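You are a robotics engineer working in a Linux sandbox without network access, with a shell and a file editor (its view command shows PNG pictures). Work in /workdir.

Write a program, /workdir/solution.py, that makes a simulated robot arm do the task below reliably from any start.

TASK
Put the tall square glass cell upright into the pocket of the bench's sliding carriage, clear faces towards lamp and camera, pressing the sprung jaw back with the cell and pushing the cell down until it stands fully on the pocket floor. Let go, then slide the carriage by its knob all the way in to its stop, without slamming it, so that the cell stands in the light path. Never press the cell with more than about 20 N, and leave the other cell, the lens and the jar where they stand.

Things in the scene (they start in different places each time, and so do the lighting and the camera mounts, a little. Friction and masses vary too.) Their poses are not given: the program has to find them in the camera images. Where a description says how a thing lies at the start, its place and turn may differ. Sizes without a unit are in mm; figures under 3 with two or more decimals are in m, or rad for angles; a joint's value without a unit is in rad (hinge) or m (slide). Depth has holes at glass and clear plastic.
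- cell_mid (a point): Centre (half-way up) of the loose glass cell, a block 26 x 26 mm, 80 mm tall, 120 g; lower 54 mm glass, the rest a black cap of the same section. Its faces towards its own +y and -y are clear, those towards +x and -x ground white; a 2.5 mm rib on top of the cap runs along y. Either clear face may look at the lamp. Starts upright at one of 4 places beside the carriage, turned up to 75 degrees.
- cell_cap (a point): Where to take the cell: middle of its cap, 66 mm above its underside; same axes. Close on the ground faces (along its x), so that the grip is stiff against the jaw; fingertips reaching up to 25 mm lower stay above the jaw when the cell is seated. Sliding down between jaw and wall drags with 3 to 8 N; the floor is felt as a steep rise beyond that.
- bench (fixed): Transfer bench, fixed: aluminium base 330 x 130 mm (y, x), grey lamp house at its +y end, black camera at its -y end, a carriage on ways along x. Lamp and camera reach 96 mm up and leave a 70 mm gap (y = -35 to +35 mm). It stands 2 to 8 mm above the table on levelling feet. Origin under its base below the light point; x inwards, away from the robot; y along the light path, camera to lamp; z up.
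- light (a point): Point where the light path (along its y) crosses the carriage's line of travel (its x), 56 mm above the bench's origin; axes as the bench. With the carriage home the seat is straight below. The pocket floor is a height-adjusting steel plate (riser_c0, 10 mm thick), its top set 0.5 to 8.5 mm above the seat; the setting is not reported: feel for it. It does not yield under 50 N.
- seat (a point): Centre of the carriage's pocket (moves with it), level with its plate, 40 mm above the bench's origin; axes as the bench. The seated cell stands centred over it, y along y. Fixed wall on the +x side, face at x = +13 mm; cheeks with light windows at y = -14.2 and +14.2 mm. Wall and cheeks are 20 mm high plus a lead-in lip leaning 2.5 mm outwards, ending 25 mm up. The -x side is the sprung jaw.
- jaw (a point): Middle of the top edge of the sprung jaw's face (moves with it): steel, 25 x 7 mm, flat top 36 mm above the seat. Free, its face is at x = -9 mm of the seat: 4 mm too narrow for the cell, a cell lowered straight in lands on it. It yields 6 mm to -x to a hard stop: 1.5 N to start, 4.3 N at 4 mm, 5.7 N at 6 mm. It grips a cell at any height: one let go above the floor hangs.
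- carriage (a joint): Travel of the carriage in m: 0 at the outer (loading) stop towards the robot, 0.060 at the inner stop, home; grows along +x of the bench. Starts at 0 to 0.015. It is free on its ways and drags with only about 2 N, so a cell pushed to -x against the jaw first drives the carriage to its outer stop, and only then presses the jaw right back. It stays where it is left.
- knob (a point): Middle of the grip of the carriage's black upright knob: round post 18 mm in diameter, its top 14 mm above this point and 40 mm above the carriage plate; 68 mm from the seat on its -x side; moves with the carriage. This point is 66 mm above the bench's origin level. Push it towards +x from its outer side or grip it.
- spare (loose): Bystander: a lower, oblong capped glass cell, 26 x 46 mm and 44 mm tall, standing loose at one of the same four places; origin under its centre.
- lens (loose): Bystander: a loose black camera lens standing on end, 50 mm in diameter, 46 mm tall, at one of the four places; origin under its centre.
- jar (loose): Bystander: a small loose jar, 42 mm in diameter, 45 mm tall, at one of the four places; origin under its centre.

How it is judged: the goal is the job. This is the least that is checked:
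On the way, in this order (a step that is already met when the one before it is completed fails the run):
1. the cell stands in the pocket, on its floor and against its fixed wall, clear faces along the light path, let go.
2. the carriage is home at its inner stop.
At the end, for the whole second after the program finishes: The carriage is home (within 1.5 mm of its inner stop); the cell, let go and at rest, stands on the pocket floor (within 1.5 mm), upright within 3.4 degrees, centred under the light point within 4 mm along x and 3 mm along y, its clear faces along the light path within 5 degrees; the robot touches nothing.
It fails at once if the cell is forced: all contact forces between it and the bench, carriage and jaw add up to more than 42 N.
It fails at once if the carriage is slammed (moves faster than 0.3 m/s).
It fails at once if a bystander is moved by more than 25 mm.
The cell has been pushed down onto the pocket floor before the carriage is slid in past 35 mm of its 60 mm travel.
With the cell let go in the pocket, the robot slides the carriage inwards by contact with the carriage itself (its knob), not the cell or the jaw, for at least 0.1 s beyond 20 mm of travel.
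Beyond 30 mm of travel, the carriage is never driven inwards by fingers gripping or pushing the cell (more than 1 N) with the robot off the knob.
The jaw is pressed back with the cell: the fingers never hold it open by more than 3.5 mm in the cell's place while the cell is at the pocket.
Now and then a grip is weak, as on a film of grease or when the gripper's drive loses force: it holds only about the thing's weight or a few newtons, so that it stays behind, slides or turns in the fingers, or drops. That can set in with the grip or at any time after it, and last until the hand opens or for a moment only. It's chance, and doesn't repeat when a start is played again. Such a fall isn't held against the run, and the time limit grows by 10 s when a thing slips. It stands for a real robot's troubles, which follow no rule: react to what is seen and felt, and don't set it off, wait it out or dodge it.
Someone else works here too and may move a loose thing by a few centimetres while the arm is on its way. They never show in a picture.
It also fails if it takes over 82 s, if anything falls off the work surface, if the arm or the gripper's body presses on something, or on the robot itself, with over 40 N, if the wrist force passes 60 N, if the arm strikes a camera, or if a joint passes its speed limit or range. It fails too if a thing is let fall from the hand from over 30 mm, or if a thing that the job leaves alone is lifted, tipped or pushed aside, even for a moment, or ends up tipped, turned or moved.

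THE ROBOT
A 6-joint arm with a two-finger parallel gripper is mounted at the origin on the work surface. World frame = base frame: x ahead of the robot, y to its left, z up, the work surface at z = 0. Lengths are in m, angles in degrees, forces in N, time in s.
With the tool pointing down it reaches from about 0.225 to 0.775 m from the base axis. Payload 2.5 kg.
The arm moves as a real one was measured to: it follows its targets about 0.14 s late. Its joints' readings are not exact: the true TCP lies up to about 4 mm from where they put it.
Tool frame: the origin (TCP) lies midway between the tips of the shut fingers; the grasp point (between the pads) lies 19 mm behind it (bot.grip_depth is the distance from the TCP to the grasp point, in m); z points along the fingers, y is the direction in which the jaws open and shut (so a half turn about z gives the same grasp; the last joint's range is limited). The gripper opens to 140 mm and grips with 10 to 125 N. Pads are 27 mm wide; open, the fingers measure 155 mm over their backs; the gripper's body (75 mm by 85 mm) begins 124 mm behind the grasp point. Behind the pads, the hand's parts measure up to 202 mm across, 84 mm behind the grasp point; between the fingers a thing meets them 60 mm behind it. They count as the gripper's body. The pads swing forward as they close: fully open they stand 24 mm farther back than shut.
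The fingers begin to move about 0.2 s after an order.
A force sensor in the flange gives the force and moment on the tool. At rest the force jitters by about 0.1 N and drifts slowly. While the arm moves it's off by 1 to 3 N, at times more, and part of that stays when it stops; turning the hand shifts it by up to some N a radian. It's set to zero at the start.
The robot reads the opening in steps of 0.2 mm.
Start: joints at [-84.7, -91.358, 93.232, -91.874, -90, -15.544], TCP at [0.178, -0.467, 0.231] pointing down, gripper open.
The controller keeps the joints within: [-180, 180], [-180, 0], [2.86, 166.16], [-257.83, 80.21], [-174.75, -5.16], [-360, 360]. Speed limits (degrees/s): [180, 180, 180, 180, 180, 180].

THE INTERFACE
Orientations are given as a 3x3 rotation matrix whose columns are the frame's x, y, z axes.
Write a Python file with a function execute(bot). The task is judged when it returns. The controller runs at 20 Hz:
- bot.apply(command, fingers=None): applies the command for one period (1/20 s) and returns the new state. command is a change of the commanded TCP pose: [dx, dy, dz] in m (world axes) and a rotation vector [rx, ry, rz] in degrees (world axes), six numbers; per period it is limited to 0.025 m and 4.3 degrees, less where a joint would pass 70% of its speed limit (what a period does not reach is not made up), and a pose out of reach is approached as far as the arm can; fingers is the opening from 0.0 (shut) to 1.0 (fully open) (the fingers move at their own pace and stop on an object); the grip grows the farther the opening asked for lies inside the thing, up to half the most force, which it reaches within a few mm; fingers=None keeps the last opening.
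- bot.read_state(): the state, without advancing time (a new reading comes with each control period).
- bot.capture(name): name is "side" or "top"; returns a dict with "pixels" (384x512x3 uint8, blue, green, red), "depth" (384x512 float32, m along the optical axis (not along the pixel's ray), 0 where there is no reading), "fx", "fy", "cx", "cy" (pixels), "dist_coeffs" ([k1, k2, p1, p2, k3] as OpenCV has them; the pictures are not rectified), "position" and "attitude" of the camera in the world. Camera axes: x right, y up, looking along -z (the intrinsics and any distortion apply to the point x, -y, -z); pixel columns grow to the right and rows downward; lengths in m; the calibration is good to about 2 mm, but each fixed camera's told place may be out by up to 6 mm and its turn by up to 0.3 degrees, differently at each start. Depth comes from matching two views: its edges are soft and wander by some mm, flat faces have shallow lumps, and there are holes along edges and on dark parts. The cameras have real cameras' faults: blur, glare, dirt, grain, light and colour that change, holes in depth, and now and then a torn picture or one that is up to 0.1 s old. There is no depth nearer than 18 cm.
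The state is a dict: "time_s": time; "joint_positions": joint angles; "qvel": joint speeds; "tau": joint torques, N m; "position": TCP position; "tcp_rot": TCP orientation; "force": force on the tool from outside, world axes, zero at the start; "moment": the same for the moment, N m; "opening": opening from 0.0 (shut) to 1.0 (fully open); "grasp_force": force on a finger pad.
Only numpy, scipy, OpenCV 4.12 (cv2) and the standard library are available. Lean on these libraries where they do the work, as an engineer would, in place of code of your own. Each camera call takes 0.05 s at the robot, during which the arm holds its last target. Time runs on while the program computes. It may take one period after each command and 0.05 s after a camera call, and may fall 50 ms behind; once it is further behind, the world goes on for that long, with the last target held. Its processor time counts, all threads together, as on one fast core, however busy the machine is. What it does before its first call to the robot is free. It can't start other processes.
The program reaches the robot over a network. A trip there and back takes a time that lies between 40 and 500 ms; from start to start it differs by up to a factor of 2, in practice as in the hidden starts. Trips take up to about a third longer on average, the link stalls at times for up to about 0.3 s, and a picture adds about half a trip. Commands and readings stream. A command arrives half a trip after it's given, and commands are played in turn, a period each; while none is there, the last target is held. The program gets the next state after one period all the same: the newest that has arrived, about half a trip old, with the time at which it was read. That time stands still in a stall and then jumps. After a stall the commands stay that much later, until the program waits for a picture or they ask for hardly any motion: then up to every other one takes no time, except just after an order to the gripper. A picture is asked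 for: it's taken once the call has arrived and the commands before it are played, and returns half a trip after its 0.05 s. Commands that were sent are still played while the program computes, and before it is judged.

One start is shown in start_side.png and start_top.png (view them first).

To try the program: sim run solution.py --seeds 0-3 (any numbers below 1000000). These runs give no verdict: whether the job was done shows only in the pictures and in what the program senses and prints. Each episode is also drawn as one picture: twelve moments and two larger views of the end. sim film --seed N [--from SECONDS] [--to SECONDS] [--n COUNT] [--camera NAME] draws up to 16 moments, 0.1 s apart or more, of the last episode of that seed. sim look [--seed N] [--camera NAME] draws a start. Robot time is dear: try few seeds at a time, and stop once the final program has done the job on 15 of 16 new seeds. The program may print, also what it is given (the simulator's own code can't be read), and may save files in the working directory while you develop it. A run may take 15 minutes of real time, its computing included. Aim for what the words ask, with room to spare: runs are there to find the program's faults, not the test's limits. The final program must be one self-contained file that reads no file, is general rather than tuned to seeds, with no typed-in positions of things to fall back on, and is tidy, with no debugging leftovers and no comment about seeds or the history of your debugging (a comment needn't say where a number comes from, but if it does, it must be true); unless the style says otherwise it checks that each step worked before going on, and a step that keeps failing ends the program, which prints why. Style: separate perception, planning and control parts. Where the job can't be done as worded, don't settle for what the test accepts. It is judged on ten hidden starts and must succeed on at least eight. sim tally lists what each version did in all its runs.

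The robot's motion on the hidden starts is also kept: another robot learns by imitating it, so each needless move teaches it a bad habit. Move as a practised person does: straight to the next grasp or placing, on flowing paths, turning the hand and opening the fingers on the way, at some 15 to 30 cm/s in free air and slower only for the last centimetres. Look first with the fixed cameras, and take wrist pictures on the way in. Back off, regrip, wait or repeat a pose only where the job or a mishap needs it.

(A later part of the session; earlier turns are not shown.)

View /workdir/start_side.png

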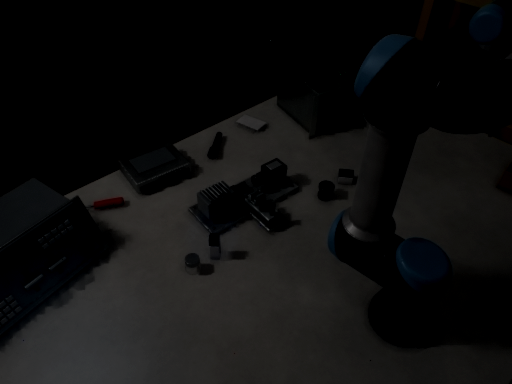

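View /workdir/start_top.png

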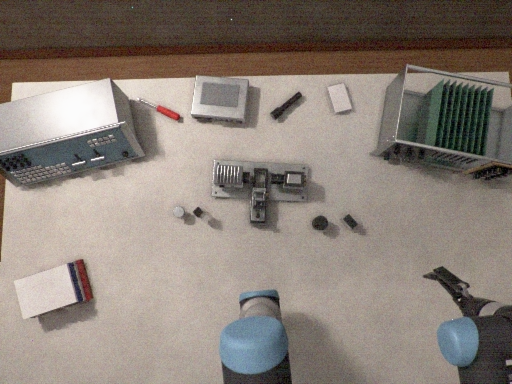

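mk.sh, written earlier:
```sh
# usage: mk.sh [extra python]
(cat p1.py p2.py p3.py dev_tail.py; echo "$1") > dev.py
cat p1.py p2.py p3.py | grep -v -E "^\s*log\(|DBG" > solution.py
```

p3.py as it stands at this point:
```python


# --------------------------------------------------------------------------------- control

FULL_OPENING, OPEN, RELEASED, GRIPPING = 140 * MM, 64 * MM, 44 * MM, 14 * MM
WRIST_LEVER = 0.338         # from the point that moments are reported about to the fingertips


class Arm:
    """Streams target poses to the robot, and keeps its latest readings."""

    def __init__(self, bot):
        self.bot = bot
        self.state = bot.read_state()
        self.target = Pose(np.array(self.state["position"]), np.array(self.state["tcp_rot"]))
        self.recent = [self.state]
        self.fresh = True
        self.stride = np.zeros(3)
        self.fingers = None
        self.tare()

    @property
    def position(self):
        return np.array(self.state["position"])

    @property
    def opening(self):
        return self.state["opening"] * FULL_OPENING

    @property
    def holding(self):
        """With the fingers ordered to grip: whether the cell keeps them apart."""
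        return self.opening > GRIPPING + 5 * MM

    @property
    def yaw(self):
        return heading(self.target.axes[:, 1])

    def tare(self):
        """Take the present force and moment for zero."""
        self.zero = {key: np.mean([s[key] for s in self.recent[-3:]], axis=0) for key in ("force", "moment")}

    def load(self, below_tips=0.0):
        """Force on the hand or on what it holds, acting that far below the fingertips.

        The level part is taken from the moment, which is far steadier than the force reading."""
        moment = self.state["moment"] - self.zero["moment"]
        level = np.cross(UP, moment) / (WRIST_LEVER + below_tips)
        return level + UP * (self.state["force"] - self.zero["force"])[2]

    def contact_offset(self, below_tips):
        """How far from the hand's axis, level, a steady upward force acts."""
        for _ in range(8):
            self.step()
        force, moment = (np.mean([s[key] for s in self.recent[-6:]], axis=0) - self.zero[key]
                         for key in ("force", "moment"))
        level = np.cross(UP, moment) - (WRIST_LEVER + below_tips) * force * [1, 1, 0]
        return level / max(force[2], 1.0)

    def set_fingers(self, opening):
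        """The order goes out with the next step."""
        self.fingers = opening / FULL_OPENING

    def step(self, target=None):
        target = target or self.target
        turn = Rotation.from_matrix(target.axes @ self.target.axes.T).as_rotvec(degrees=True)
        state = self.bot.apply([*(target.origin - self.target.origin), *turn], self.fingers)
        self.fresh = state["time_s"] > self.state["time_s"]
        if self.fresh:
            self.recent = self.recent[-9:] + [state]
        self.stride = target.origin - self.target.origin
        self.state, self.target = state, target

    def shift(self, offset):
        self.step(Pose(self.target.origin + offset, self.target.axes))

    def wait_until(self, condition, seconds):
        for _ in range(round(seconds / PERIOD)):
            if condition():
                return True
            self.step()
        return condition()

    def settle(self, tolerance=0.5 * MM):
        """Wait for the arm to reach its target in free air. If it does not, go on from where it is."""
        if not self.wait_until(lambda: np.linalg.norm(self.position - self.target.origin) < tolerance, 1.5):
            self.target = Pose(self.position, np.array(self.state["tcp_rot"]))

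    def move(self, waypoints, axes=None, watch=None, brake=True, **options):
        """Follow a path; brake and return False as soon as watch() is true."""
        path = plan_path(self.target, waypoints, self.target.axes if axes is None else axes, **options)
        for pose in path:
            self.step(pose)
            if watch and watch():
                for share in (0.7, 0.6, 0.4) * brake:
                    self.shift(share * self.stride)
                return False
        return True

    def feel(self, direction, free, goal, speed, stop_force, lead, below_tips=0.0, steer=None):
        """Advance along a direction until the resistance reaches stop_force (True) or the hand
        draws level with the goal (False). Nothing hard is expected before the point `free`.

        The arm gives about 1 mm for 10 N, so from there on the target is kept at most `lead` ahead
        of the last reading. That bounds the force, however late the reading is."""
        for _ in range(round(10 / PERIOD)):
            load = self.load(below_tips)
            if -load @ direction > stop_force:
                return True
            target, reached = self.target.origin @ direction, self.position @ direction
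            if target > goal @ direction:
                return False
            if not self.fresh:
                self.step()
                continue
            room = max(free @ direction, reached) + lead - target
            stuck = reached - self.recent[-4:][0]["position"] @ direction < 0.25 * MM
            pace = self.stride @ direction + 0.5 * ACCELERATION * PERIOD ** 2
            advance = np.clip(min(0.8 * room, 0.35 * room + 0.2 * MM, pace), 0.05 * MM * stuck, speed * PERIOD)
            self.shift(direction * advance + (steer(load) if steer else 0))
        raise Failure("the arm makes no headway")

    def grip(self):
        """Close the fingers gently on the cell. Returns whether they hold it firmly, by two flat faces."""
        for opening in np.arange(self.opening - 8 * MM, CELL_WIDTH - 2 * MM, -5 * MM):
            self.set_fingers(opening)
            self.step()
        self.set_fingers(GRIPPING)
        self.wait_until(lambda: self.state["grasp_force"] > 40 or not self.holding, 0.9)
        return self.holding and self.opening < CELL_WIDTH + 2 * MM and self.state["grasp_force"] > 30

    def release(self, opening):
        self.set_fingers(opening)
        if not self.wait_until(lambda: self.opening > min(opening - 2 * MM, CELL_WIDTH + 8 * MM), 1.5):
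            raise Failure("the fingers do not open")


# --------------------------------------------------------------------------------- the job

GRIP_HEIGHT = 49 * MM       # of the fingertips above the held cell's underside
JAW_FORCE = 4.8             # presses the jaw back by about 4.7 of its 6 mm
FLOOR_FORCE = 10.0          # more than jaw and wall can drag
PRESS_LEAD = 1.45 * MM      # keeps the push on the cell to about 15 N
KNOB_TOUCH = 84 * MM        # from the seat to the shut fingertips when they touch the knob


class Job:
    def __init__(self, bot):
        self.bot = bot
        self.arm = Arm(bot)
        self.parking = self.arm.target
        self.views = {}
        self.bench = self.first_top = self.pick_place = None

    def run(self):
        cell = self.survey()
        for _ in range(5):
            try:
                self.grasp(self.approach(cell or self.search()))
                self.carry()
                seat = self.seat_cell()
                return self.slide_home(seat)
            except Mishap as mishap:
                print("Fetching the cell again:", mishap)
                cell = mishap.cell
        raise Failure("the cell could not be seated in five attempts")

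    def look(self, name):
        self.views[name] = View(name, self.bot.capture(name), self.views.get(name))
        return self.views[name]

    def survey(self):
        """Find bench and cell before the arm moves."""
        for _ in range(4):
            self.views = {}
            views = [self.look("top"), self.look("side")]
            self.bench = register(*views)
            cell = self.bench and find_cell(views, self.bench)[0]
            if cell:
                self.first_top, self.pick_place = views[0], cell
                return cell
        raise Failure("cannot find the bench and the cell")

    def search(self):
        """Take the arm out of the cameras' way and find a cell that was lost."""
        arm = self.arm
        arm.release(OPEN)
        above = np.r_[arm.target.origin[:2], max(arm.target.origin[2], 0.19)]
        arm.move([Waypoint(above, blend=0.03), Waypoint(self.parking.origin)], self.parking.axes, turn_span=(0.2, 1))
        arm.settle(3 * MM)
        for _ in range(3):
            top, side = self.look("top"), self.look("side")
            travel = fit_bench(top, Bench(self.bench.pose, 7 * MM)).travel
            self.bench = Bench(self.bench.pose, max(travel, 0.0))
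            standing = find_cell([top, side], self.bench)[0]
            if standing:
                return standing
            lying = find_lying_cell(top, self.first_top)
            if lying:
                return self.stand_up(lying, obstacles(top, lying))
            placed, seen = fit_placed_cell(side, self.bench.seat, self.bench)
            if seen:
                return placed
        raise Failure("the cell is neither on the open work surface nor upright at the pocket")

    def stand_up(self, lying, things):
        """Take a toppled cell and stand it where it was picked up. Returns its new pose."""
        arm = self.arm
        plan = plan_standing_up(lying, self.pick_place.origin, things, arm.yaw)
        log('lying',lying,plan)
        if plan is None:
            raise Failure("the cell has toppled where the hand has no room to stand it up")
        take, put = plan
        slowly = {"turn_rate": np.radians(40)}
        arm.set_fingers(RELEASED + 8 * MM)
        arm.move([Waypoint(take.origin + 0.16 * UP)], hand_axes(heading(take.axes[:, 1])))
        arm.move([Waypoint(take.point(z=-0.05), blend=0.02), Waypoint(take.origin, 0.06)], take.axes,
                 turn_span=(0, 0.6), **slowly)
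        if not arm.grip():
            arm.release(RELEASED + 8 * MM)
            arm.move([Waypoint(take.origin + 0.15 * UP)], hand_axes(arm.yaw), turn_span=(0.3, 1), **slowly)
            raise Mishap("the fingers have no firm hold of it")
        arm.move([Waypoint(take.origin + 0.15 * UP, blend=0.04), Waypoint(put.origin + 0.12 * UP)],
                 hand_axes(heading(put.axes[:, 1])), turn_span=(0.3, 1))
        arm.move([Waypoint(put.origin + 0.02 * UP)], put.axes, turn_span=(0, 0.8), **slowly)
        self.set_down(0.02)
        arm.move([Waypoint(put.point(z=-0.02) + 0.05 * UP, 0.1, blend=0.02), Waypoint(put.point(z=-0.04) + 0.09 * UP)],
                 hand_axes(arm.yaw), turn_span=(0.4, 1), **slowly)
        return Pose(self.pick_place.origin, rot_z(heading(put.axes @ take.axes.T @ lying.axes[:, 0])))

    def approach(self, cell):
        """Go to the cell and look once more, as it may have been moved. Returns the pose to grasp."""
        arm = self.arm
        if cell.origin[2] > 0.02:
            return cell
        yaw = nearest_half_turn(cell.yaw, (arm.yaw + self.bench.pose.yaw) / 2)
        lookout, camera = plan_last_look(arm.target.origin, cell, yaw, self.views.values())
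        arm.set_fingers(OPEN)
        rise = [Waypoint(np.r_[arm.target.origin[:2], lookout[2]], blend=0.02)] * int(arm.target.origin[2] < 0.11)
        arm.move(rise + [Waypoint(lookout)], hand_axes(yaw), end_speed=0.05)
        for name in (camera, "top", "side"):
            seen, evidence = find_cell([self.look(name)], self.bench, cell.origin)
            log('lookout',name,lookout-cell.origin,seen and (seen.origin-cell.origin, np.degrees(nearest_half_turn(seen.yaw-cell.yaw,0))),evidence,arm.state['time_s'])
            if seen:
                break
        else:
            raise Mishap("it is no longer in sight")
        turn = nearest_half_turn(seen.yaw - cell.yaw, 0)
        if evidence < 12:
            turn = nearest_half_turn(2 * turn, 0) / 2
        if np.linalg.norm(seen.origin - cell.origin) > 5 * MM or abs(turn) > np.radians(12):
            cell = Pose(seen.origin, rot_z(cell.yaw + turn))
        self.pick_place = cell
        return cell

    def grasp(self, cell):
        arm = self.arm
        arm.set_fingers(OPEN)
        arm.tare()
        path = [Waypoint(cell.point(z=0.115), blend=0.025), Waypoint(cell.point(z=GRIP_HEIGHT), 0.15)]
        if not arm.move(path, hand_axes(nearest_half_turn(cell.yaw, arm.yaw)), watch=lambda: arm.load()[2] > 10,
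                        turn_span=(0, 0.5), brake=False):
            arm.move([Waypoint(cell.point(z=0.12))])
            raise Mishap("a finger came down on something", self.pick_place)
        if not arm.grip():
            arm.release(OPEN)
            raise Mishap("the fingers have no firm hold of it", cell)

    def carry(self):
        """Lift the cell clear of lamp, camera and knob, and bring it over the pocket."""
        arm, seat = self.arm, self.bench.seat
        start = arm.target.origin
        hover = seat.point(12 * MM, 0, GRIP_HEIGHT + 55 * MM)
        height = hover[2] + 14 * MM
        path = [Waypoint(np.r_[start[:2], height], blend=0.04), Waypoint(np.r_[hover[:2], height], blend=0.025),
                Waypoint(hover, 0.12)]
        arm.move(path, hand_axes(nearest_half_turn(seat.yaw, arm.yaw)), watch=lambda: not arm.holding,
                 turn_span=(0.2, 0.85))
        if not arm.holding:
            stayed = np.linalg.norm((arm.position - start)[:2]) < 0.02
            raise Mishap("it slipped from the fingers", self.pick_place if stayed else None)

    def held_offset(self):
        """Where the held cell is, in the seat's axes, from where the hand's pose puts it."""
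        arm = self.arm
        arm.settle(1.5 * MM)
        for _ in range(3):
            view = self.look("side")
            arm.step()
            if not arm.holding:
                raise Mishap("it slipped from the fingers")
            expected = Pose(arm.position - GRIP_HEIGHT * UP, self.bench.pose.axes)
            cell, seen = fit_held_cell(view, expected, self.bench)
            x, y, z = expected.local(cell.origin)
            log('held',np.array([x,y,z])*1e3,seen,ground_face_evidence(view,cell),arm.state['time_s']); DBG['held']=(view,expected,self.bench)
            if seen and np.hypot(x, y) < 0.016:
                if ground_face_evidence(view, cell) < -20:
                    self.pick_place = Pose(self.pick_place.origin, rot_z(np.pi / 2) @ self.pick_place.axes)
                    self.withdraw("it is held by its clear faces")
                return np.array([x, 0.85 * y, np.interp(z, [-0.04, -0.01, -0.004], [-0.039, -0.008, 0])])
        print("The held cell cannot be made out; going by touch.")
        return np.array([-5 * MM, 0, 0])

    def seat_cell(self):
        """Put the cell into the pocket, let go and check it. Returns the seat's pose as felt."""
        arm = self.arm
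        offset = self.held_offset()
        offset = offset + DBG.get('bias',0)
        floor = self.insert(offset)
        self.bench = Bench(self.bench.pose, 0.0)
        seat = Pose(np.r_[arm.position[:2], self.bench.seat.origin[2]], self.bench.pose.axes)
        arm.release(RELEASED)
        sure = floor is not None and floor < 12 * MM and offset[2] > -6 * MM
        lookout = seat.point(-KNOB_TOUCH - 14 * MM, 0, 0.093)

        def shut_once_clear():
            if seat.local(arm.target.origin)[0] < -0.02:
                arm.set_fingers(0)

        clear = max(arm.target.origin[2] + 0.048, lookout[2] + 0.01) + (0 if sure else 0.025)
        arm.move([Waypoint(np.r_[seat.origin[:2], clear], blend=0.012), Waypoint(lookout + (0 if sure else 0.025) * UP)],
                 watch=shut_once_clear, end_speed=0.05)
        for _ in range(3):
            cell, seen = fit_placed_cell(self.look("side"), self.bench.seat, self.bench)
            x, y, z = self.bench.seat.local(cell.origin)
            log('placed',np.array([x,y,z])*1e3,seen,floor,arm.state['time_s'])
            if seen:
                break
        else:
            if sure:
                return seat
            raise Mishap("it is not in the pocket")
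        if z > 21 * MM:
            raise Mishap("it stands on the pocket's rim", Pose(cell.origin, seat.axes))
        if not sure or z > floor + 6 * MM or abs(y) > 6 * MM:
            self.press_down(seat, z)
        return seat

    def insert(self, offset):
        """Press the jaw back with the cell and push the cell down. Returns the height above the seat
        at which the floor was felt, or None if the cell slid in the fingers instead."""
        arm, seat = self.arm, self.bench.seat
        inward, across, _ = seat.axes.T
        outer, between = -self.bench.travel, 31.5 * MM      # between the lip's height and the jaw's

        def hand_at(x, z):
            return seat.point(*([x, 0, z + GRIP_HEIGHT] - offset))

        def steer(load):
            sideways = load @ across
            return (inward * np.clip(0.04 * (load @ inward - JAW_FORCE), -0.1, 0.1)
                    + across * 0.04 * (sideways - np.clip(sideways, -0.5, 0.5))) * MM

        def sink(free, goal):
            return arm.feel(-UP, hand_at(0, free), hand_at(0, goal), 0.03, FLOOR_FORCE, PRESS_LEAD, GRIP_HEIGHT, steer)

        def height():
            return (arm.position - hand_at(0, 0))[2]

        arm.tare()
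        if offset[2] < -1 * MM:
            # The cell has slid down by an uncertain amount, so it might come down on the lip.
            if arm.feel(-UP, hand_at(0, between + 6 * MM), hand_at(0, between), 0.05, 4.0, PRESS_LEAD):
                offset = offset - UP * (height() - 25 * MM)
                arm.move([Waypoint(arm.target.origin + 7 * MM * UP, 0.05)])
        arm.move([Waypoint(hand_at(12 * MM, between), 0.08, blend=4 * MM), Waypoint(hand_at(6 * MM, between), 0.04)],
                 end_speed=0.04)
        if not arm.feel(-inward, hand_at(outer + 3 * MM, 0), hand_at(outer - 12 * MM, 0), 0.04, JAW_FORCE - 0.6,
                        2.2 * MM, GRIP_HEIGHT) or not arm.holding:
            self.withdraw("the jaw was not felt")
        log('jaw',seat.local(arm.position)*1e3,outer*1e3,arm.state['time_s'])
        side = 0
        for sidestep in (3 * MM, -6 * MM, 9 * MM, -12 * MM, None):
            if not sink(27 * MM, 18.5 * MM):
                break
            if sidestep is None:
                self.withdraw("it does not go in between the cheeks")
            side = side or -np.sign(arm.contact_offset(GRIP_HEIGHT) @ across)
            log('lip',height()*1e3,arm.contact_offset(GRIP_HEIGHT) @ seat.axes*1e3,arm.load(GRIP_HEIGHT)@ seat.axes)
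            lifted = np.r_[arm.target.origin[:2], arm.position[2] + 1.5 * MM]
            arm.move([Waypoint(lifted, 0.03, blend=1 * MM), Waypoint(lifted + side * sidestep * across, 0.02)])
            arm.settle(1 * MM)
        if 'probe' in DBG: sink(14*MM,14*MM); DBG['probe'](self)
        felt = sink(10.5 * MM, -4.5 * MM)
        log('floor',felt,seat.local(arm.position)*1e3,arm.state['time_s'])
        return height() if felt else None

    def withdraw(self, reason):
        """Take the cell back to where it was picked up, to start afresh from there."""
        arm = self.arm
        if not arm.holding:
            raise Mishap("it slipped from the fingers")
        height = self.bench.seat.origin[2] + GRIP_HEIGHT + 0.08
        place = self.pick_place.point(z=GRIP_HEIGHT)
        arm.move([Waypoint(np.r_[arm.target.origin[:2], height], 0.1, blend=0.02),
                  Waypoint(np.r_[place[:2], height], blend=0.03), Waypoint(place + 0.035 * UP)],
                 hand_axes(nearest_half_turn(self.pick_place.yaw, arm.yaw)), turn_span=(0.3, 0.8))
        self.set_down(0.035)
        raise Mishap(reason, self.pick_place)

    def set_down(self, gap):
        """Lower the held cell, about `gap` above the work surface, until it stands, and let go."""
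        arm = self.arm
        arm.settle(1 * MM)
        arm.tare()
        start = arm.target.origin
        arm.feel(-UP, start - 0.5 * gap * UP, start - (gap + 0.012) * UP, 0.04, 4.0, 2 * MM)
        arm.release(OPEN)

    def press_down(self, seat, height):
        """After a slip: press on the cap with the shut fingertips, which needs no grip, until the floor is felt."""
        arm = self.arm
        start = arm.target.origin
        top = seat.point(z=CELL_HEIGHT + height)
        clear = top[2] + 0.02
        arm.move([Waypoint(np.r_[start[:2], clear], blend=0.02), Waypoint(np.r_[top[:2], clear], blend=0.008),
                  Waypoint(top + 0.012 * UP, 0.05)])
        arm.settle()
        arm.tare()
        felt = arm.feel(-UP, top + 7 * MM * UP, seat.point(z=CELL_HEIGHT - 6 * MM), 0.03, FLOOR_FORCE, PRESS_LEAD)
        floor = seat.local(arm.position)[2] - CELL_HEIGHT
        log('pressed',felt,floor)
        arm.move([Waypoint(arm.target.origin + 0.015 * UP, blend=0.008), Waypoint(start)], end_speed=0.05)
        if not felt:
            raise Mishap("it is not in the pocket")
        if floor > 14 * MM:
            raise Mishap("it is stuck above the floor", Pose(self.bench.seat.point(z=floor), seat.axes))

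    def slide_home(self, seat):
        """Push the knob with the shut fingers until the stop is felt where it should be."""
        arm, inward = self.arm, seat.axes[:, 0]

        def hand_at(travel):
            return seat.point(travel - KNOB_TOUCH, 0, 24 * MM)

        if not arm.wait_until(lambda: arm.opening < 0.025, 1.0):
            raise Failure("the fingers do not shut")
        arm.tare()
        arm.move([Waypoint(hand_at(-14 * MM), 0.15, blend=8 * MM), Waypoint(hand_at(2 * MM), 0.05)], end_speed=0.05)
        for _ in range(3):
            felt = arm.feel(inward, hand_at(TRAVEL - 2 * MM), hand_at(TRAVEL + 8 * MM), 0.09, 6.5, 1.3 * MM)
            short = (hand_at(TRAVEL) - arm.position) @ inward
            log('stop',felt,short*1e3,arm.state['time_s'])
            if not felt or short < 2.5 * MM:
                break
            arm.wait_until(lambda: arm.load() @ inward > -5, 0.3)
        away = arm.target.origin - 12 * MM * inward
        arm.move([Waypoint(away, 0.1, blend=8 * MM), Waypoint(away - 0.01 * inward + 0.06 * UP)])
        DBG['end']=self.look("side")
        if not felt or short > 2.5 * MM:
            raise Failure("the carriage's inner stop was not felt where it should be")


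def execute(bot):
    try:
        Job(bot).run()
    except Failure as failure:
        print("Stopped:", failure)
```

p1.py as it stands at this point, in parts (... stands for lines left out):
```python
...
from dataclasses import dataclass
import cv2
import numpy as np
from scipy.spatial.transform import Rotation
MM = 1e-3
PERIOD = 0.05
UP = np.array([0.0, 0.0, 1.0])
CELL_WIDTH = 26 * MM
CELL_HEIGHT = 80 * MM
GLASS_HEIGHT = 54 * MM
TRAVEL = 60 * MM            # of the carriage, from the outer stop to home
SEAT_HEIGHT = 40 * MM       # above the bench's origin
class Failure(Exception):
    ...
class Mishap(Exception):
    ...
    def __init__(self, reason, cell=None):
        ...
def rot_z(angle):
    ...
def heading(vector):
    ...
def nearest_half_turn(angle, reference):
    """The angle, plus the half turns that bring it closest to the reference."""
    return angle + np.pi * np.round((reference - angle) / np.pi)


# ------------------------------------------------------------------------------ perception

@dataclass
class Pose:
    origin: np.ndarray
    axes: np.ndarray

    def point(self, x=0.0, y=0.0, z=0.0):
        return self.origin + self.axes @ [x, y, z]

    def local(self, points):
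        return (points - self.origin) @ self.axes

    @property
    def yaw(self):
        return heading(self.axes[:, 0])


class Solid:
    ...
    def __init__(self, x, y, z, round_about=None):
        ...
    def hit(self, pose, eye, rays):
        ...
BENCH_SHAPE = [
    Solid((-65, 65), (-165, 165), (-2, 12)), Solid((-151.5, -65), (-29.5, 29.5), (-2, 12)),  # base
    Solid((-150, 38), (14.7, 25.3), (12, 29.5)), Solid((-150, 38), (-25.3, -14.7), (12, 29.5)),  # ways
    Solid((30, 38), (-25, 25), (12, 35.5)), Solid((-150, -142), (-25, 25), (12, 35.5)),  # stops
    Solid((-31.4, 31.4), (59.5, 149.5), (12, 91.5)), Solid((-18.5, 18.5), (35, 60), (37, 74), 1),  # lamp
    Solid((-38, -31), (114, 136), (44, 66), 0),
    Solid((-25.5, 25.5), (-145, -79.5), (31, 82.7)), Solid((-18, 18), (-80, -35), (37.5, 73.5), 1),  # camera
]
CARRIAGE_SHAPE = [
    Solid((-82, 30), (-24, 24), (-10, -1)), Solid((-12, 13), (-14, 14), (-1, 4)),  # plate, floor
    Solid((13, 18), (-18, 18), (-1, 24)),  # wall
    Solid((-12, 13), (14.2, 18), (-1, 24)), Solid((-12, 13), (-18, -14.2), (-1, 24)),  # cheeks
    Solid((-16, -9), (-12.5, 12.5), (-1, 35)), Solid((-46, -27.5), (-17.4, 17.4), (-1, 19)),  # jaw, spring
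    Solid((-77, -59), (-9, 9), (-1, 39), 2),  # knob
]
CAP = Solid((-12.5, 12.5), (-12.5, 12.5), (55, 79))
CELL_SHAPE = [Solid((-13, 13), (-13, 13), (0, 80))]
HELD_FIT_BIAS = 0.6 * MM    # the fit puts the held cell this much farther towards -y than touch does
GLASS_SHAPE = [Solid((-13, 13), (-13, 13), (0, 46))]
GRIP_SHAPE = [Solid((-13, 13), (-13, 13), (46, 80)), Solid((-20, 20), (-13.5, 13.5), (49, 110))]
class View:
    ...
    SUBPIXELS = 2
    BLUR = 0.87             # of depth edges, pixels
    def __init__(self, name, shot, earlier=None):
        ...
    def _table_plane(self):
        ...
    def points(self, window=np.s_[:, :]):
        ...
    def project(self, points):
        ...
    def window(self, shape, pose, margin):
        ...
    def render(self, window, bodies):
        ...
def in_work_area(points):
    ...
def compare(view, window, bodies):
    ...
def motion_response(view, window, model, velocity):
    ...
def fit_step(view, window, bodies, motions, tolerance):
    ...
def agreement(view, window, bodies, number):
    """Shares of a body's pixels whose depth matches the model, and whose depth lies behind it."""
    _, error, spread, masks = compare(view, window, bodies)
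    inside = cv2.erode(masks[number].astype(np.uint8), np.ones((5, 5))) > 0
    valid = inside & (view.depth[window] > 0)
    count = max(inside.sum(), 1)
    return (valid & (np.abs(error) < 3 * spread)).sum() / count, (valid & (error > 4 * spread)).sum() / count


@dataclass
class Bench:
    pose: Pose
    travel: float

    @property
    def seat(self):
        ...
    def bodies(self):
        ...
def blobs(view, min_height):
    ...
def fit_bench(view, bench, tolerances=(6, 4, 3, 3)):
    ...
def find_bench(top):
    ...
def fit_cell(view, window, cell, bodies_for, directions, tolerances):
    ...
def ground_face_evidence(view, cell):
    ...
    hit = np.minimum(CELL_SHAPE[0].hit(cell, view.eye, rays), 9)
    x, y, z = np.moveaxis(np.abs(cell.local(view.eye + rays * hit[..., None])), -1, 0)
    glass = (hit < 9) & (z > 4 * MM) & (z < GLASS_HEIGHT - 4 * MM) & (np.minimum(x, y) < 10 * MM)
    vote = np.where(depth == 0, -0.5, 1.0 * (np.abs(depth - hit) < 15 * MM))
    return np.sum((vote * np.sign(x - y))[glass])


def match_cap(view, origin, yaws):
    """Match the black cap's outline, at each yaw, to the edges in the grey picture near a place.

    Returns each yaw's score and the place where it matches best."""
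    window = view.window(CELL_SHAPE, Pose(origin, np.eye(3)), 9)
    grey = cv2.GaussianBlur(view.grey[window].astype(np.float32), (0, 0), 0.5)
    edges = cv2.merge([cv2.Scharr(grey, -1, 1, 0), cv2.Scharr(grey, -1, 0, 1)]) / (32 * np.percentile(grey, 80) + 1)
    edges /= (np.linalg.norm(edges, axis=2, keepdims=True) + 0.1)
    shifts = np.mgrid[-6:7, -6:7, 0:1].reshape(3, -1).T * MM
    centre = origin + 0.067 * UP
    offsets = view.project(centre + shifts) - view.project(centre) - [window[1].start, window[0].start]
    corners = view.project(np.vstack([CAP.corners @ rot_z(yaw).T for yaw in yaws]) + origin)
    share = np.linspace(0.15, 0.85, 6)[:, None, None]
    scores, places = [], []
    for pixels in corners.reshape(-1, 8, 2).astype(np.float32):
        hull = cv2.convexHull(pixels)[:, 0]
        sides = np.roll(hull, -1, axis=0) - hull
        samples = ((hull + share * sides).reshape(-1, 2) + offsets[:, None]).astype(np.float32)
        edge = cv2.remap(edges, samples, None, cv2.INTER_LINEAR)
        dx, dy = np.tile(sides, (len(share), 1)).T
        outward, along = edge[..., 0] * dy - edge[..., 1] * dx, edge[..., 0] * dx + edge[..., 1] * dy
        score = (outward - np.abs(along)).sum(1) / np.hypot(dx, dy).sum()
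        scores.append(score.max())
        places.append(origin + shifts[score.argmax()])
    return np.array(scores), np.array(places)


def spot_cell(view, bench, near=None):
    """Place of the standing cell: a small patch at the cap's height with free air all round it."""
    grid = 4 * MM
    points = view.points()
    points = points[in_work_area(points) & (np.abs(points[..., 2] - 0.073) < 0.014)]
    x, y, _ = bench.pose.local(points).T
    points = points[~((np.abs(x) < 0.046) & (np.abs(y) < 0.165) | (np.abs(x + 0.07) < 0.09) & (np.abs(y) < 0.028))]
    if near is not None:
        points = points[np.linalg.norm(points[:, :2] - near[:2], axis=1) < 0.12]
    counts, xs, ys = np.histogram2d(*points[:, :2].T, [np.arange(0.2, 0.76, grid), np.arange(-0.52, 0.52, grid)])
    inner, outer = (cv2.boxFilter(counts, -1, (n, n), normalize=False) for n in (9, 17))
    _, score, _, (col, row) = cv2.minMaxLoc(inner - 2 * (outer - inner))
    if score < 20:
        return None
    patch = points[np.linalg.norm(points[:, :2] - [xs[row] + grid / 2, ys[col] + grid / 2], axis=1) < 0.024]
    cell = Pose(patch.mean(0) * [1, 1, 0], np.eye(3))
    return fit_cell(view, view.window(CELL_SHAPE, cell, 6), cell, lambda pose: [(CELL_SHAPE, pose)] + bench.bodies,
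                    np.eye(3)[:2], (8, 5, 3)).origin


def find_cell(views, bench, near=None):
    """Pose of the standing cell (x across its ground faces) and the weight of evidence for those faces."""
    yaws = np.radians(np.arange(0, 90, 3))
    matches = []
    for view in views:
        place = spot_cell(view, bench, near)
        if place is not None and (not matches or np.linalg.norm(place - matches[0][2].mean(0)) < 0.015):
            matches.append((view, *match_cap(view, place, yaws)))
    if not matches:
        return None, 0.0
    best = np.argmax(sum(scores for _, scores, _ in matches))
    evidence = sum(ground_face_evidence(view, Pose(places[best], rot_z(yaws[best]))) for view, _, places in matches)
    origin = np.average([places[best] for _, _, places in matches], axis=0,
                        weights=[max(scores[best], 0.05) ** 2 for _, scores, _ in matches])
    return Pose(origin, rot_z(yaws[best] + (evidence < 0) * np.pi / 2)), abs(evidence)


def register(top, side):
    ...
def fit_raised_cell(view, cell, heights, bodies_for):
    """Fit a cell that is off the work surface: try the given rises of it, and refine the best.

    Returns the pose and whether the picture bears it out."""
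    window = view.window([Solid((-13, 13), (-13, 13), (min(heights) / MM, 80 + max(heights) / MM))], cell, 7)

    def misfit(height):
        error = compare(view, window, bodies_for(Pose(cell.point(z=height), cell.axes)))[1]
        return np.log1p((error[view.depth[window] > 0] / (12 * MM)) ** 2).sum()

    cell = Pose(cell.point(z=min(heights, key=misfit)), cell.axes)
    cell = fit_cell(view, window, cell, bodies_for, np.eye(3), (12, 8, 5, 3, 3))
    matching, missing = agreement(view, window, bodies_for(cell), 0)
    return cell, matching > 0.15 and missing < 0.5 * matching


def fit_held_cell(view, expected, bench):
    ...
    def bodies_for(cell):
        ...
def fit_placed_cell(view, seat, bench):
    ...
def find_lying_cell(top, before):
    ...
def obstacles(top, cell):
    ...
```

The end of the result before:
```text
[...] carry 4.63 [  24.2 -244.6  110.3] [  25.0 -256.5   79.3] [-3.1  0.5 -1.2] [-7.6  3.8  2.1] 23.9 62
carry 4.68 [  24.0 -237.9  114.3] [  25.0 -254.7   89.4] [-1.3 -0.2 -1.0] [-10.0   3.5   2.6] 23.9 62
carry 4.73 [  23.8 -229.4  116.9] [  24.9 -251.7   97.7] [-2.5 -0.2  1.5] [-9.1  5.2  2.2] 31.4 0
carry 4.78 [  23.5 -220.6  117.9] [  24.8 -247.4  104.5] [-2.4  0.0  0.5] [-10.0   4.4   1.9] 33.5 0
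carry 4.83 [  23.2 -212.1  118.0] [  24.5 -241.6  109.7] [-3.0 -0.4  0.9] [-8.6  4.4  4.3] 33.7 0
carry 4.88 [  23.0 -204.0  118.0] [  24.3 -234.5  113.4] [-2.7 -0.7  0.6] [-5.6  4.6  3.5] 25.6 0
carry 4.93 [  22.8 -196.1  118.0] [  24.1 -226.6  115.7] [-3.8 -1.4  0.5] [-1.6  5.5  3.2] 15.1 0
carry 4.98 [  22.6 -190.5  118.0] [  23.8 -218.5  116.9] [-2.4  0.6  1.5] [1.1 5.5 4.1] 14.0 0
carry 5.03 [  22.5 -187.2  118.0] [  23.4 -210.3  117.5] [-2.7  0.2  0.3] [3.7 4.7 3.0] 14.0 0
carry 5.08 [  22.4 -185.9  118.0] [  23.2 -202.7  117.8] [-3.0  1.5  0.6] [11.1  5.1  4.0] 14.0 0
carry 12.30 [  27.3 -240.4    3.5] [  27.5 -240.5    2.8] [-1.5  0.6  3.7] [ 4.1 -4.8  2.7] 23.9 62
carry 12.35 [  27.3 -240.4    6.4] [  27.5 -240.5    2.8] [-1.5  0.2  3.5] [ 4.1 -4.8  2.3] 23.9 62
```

```bash
cd /workdir; cat > ed.py <<'E'
def rep(s,a,b):
    assert s.count(a)==1,(s.count(a),a); return s.replace(a,b)
def between(s,a,b,new):
    i=s.index(a); j=s.index(b,i) if b else len(s); return s[:i]+new+s[j:]
E
python3 - <<'E'
from ed import *
s=open('p3.py').read()
s=between(s,"    def settle(","    def move(",'''    def settle(self, tolerance):
        self.wait_until(lambda: np.linalg.norm(self.position - self.target.origin) < tolerance, 0.6)

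    def come_to_rest(self):
        """In free air: wait until the arm is still, then take its pose for the target (the controller
        drops what it cannot do of a command) and its force readings for zero."""
        self.settle(0.5 * MM)
        self.step()
        if self.wait_until(lambda: self.fresh and np.linalg.norm(
                self.position - self.recent[-2]["position"]) < 0.15 * MM, 1.5):
            self.target = Pose(self.position, np.array(self.state["tcp_rot"]))
        self.tare()

''')
s=rep(s,"self.recent = [self.state]","self.recent = [self.state] * 10")
s=rep(s,"self.recent[-9:] + [state]","self.recent[1:] + [state]")
s=rep(s,"self.recent[-4:][0]","self.recent[-4]")
s=rep(s,"""            view = self.look("side")
            arm.step()
""","""            view = self.look("side")
            arm.come_to_rest()
""")
s=rep(s,"""        self.views[name] = View(name, self.bot.capture(name), self.views.get(name))
""","""        self.views[name] = View(name, self.arm.capture(name), self.views.get(name))
""")
s=rep(s,"        self.bot = bot\n        self.arm = Arm(bot)","        self.arm = Arm(bot)")
s=between(s,"        state = self.bot.apply(","    def shift",'''        self.take_reading(self.bot.apply([*(target.origin - self.target.origin), *turn], self.fingers))
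        self.stride, self.target = target.origin - self.target.origin, target

    def capture(self, camera):
        shot = self.bot.capture(camera)
        self.take_reading(self.bot.read_state())
        return shot

    def take_reading(self, state):
        self.fresh = state["time_s"] > self.state["time_s"]
        if self.fresh:
            self.recent = self.recent[1:] + [state]
        self.state = state

''')
s=rep(s,"self.recent[-3:]","self.recent[-2:]")
s=rep(s,"        arm.tare()\n        if offset[2] < -1","        if offset[2] < -1")
s=rep(s,"        arm.settle(1 * MM)\n        arm.tare()\n","        arm.come_to_rest()\n")
s=rep(s,"        arm.settle()\n        arm.tare()\n","        arm.come_to_rest()\n")
s=rep(s,"0.04, 4.0, 2 * MM)","0.04, 4.0, 1.1 * MM)")
s=rep(s,"hand_axes(heading(put.axes[:, 1])), turn_span=(0.3, 1))","hand_axes(heading(put.axes[:, 1])), turn_span=(0.3, 1), **slowly)")
s=rep(s,"np.radians(40)}","np.radians(35)}")
open('p3.py','w').write(s)
E
cat >> dev_tail.py <<'E'
def weak(tag,delay,mm):
    st={'n':0}
    def f(r,fing):
        if r.tag()==tag: st['n']+=1
        if st['n']>delay and 'off' not in st:
            if fing>.2: st['off']=1
            else: return mm/140
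        return fing
    return f
_ex=execute
def execute(bot):
    c=bot.capture('top'); k=int(abs(c['position'][0])*1e7)%100000
    if k in CASES: print('CASE',CASES[k][0]); DBG.update(CASES[k][1])
    _ex(bot)
CASES={}
E
sh mk.sh "CASES={61368:('bias+6',{'bias':np.array([0,.006,0])}),22177:('bias-6',{'bias':np.array([0,-.006,0])}),56834:('weak insert',{'fingers':weak('insert',45,25.85)}),21348:('weak jaw',{'fingers':weak('insert',3,25.9)})}"; sim run dev.py --seeds 5,11,8,10 | grep -v drawn
```

```text
seed 5: ran (20.37 s, 0.14 s of it while the program computed)
  peaks (forces smoothed over 0.04 s; joint_speed as a share of its limit): {'wrist_N': 11.9, 'joint_speed': 0.3}
  printed:
    CASE bias+6
    lookout top [-0.035 -0.036  0.128] (array([-0.   ,  0.002,  0.   ]), np.float64(0.0)) 23.0 2.625
    held [-0.563  0.446 -0.349] True 96.0 7.125
    jaw [ 0.97  -6.341 80.781] -1.1764889409532362 8.125
    lip 24.741563671861368 [-17.467 -18.133   0.   ] [ 3.155 -0.115 11.594]
    floor True [ 0.41  -2.557 52.868] 14.425
    placed [-0.999 -0.483  4.068] True 0.0038681328347357907 15.8917
    stop True -0.6829231194678457 18.2417
    r61368
seed 11: ran (20.86 s, 0.12 s of it while the program computed)
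  peaks (forces smoothed over 0.04 s; joint_speed as a share of its limit): {'wrist_N': 12.8, 'joint_speed': 0.5}
  printed:
    CASE bias-6
    lookout side [ 0.019 -0.029  0.125] (array([-0.001,  0.001,  0.   ]), np.float64(0.0)) 81.0 4.05
    held [-0.94   3.723  0.486] True 84.5 8.6583
    jaw [-2.209  2.784 80.724] -3.29438412921604 9.9083
    lip 24.482866914264754 [-26.75   27.858   0.   ] [ 2.665  0.279 13.304]
    floor True [-2.906 -1.071 57.117] 14.9583
    placed [-1.724  1.902  6.941] True 0.008116985071424665 16.375
    stop True -0.8650339615826944 18.725
    r22177
seed 8: ran (17.05 s, 0.1 s of it while the program computed)
  peaks (forces smoothed over 0.04 s; joint_speed as a share of its limit): {'wrist_N': 12.6, 'joint_speed': 0.4}; upsets: ['cell was moved 16 mm at 2.1 s']
  printed:
    CASE weak insert
    lookout side [-0.012 -0.016  0.123] (array([0.01 , 0.014, 0.   ]), np.float64(9.000000000000004)) 45.5 2.5333
    held [-1.986 -6.69   0.573] True 71.0 5.7
    jaw [-7.617  5.668 80.716] -11.539402857021809 6.9
    floor True [-8.371  4.481 51.775] 11.05
    placed [-0.323  2.219  3.893] True 0.0027747778710813936 12.5167
    stop True -1.141750376624422 14.9167
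    r56834
seed 10: ran (28.22 s, 0.09 s of it while the program computed)
  peaks (forces smoothed over 0.04 s; joint_speed as a share of its limit): {'wrist_N': 13.68, 'joint_speed': 0.26}
  printed:
    CASE weak jaw
    lookout side [-0.012 -0.016  0.123] (array([ 0., -0.,  0.]), np.float64(0.0)) 63.0 3.5167
    held [-1.896  0.702 -5.177] True 69.0 6.8083
    jaw [-4.936 -0.61  82.391] -6.531767686153821 9.3583
    floor False [-5.576 -0.655 47.616] 18.2083
    placed [-0.742 -1.531  2.131] True None 19.85
    pressed True 0.0037702129074801416
    stop True -1.4930177605998176 26.05
    r21348
4 run
```

```bash
cd /workdir; python3 - <<'E'
from ed import *
s=open('p1.py').read()
s=rep(s,"def match_cap(view, origin, yaws):","def match_cap(view, origin, yaws, reach=6, stride=1):")
s=rep(s,"""    Returns each yaw's score and the place where it matches best.\"\"\"
    window = view.window(CELL_SHAPE, Pose(origin, np.eye(3)), 9)""","""    The search goes `reach` mm each way. Returns each yaw's score and the place where it matches best.\"\"\"
    window = view.window([Solid((-20 - reach, 20 + reach), (-20 - reach, 20 + reach), (30, 80))],
                         Pose(origin, np.eye(3)), 4)""")
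s=rep(s,"np.mgrid[-6:7, -6:7, 0:1]","np.mgrid[-reach:reach + 1:stride, -reach:reach + 1:stride, 0:1]")
s=rep(s,"def find_cell(views, bench, near=None):",'''def spot_dark_cap(view, near):
    """Place of the cell by its cap's outline alone, for when the cap is too dark to give depth."""
    scores, places = match_cap(view, near.origin, near.yaw + np.radians([-15, 0, 15]), reach=45, stride=3)
    cap = [([CAP], Pose(places[scores.argmax()], near.axes))]
    matching, behind, holes = agreement(view, view.window(*cap[0], 4), cap, 0)
    return cap[0][1].origin if scores.max() > 0.33 and behind < 0.15 and matching + holes > 0.75 else None


def find_cell(views, bench, near=None):''')
s=rep(s,"""        place = spot_cell(view, bench, near)
""","""        place = spot_cell(view, bench, near)
        if place is None and near:
            place = spot_dark_cap(view, near)
""")
s=rep(s,"    if near is not None:\n        points = points[np.linalg.norm(points[:, :2] - near[:2]","    if near:\n        points = points[np.linalg.norm(points[:, :2] - near.origin[:2]")
s=rep(s,"""whose depth matches the model, and whose depth lies behind it.""","""whose depth matches the model, lies behind it, or is missing.""")
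s=between(s,"    valid = inside & (view.depth[window] > 0)","@dataclass\nclass Bench","""    valid = view.depth[window] > 0
    kinds = valid & (np.abs(error) < 3 * spread), valid & (error > 4 * spread), ~valid
    return [np.sum(kind & inside) / max(inside.sum(), 1) for kind in kinds]


""")
s=rep(s,"matching, missing = agreement","matching, behind, _ = agreement");s=rep(s,"missing < 0.5 * matching","behind < 0.5 * matching")
open('p1.py','w').write(s)

s=open('p3.py').read()
s=rep(s,"self.bench, cell.origin)","self.bench, cell)")
s=rep(s,"self.grasp(self.approach(cell or self.search()))","self.grasp(self.approach(cell) if cell else self.approach(self.search(), just_found=True))")
s=rep(s,"def approach(self, cell):","def approach(self, cell, just_found=False):")
s=rep(s,"""        else:
            raise Mishap("it is no longer in sight")
""","""        else:
            if not just_found:
                raise Mishap("it is no longer in sight")
            seen = cell
""")
s=rep(s,"below_tips=0.0, steer=None):","below_tips=0.0, steer=None, watch=None):")
s=rep(s,"""(True) or the hand
        draws level with the goal (False). Nothing""","""(True), or the target
        passes the goal or watch() is true (False). Nothing""")
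s=between(s,"        for _ in range(round(10 / PERIOD)):","            if not self.fresh:\n                self.step()\n                continue",'''        def resisted():
            return -self.load(below_tips) @ direction > stop_force

        for _ in range(round(12 / PERIOD)):
            target, reached = self.target.origin @ direction, self.position @ direction
            early = reached < free @ direction - 2 * MM
            if resisted() and not (early and self.wait_until(lambda: not resisted(), 0.25)):
                return True
            if target > goal @ direction or (watch and watch()):
                return False
''')
s=rep(s,"(steer(load) if steer else 0)","(steer(self.load(below_tips)) if steer else 0)")
s=rep(s,"or not self.holding, 0.9)","or not self.holding, 1.5)")
s=rep(s,"""self.holding and self.opening < CELL_WIDTH + 2 * MM and self.state["grasp_force"] > 30""","self.firm")
s=rep(s,'''    @property
    def yaw(self):''','''    @property
    def firm(self):
        """Whether the fingers grip the cell hard, by two flat faces."""
        return self.holding and self.opening < CELL_WIDTH + 2 * MM and self.state["grasp_force"] > 20

    @property
    def yaw(self):''')
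s=rep(s,"Returns whether they hold it firmly, by two flat faces.","Returns whether the grip is firm.")
s=between(s,"        start = arm.target.origin\n        hover","    def held_offset",'''        start = arm.target.origin
        hover = seat.point(12 * MM, 0, GRIP_HEIGHT + 55 * MM)

        def near_start():
            return np.linalg.norm((arm.position - start)[:2]) < 0.03

        path = [Waypoint(np.r_[start[:2], self.carry_height], blend=0.04),
                Waypoint(np.r_[hover[:2], self.carry_height], blend=0.025), Waypoint(hover, 0.12)]
        if not arm.move(path, hand_axes(nearest_half_turn(seat.yaw, arm.yaw)), turn_span=(0.2, 0.85),
                        watch=lambda: not (arm.firm if near_start() else arm.holding)):
            if not arm.holding:
                raise Mishap("it slipped from the fingers", self.pick_place if near_start() else None)
            self.withdraw("the grip went slack")

''')
s=rep(s,"    def look(self, name):",'''    @property
    def carry_height(self):
        """Height of the fingertips at which the held cell clears the bench's lamp."""
        return self.bench.pose.origin[2] + 0.109 + GRIP_HEIGHT

    def look(self, name):''')
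s=rep(s,"""            if not arm.holding:
                raise Mishap("it slipped from the fingers")
            expected""","""            if not arm.firm:
                self.withdraw("the grip went slack")
            expected""")
s=rep(s,"""hand_at(outer - 12 * MM, 0), 0.04, JAW_FORCE - 0.6,
                        2.2 * MM, GRIP_HEIGHT) or not arm.holding:
            self.withdraw("the jaw was not felt")""","""hand_at(outer - 15 * MM, 0), 0.04, JAW_FORCE - 0.6,
                        2.2 * MM, GRIP_HEIGHT, watch=lambda: not arm.holding or arm.opening > CELL_WIDTH + 2 * MM):
            arm.move([Waypoint(hand_at(6 * MM, between), 0.08)])
            self.withdraw("the jaw did not yield to it")""")
s=between(s,"        height = self.bench.seat.origin[2] + GRIP_HEIGHT + 0.08","        self.set_down(0.035)",'''        here, place = arm.target.origin, self.pick_place.point(z=GRIP_HEIGHT)
        path = [Waypoint(place + 0.035 * UP)]
        if np.linalg.norm((here - place)[:2]) > 0.06:
            path = [Waypoint(np.r_[here[:2], self.carry_height], 0.1, blend=0.01),
                    Waypoint(np.r_[place[:2], self.carry_height], blend=0.03)] + path
        arm.move(path, hand_axes(nearest_half_turn(self.pick_place.yaw, arm.yaw)), turn_span=(0.2, 0.8),
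                 watch=lambda: not arm.holding)
        if not arm.holding:
            raise Mishap("it slipped from the fingers")
''')
s=rep(s,"""        if not arm.holding:
            raise Mishap("it slipped from the fingers")
        here,""","""        here,""")
s=between(s,"        for _ in range(3):\n            felt = arm.feel(inward","        away =",'''        felt = arm.feel(inward, hand_at(TRAVEL - 2 * MM), hand_at(TRAVEL + 8 * MM), 0.09, 6.5, 1.3 * MM)
        short = (hand_at(TRAVEL) - arm.position) @ inward
''')
s=rep(s,"""was not felt where it should be")
""","""was not felt where it should be")
        print(f"Done: the cell is seated and the carriage met its stop after {(TRAVEL - short) / MM:.1f} mm.")
""")
s=rep(s,"        DBG['end']=self.look(\"side\")\n","")
s=s.replace("arm.opening > CELL_WIDTH + 2 * MM","arm.opening > CELL_WIDTH + 2 * MM")
open('p3.py','w').write(s)
E
sh mk.sh; cat > t5.py <<'E'
from dev import *
import glob,time
rng=np.random.default_rng(0)
for f in sorted(glob.glob('data/r*.pkl')):
    log_,shots,(o,ax,tr)=pickle.load(open(f,'rb'))
    T,S=[View(n,c) for _,n,c,_ in shots[:2]]; b=register(T,S); c,_=find_cell([T,S],b)
    _,n,sh,_=shots[2]; v=View(n,sh,{'top':T,'side':S}[n]); t0=time.process_time(); a,ev=find_cell([v],b,c); t1=time.process_time()
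    sh=dict(sh); g=cv2.blur(v.grey,(3,3)); u=v.project(a.point(z=.07))[0].astype(int); sh['depth']=np.where(g<=g[u[1]-2:u[1]+3,u[0]-2:u[0]+3].max()*1.3+3,0,sh['depth']).astype('f4'); v2=View(n,sh,v)
    d,e2=find_cell([v2],b,c); t2=time.process_time()
    # expected place far from any cell: must find nothing
    far=[find_cell([v],b,Pose(c.origin+k,c.axes))[0] is not None for k in([0,.17,0],[0,-.17,0],[-.13,0,0])]
    Fz=[s['force'][2] for t,_,s in log_ if t in('insert','seat_cell') and 60e-3<(s['position']-o)[2]<66e-3]; F0=[s['force'][2] for t,_,s in log_ if t in('insert','seat_cell')][:4]
    print(f,n,spot_cell(v2,b,c) is not None,d and ((d.origin-a.origin)*1e3).round(1),d and round(np.degrees(nearest_half_turn(d.yaw-a.yaw,0))),ev,e2,far,round(t1-t0,3),round(t2-t1,3),'drag %.1f'%(np.median(Fz)-np.mean(F0)))
E
OMP_NUM_THREADS=1 python3 t5.py
```

```text
data/r03128.pkl side False [-0.8  0.4  0. ] 0 42.5 43.5 [False, False, True] 0.059 0.057 drag -0.3
data/r21348.pkl side False [-0.3 -0.7  0. ] 0 63.0 64.0 [False, False, False] 0.033 0.035 drag 0.8
data/r22177.pkl side True [ 0.1 -0.   0. ] 0 81.0 81.0 [False, False, True] 0.035 0.036 drag 0.7
data/r30111.pkl side False [-0.  -0.8  0. ] 0 37.5 42.5 [False, False, True] 0.033 0.031 drag 1.3
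data/r34625.pkl side False [-0.2  0.1  0. ] 0 78.0 79.5 [False, False, True] 0.029 0.029 drag 0.5
data/r37355.pkl top False [-0.6 -0.3  0. ] 0 7.5 3.5 [False, False, False] 0.028 0.03 drag -0.4
data/r56220.pkl side False [-0.2  0.2  0. ] 0 53.5 53.0 [False, False, True] 0.027 0.027 drag 0.5
data/r56340.pkl side True [ 0.1 -0.9  0. ] 0 82.5 83.0 [False, False, False] 0.029 0.031 drag 0.9
data/r56834.pkl side True [-0.  0.  0.] 0 45.5 45.5 [False, False, False] 0.028 0.036 drag 0.7
data/r61368.pkl top False [-0.7 -0.6  0. ] 0 23.0 23.5 [False, False, False] 0.027 0.032 drag 0.7
data/r64109.pkl side True [ 0.1 -0.   0. ] 0 58.5 60.0 [False, False, True] 0.033 0.034 drag -0.2
data/r69153.pkl side False None None 59.0 0.0 [False, False, True] 0.031 0.019 drag 1.2
data/r97152.pkl top False [ 0.3 -0.2  0. ] 0 21.0 21.0 [False, False, True] 0.032 0.038 drag 1.3
```

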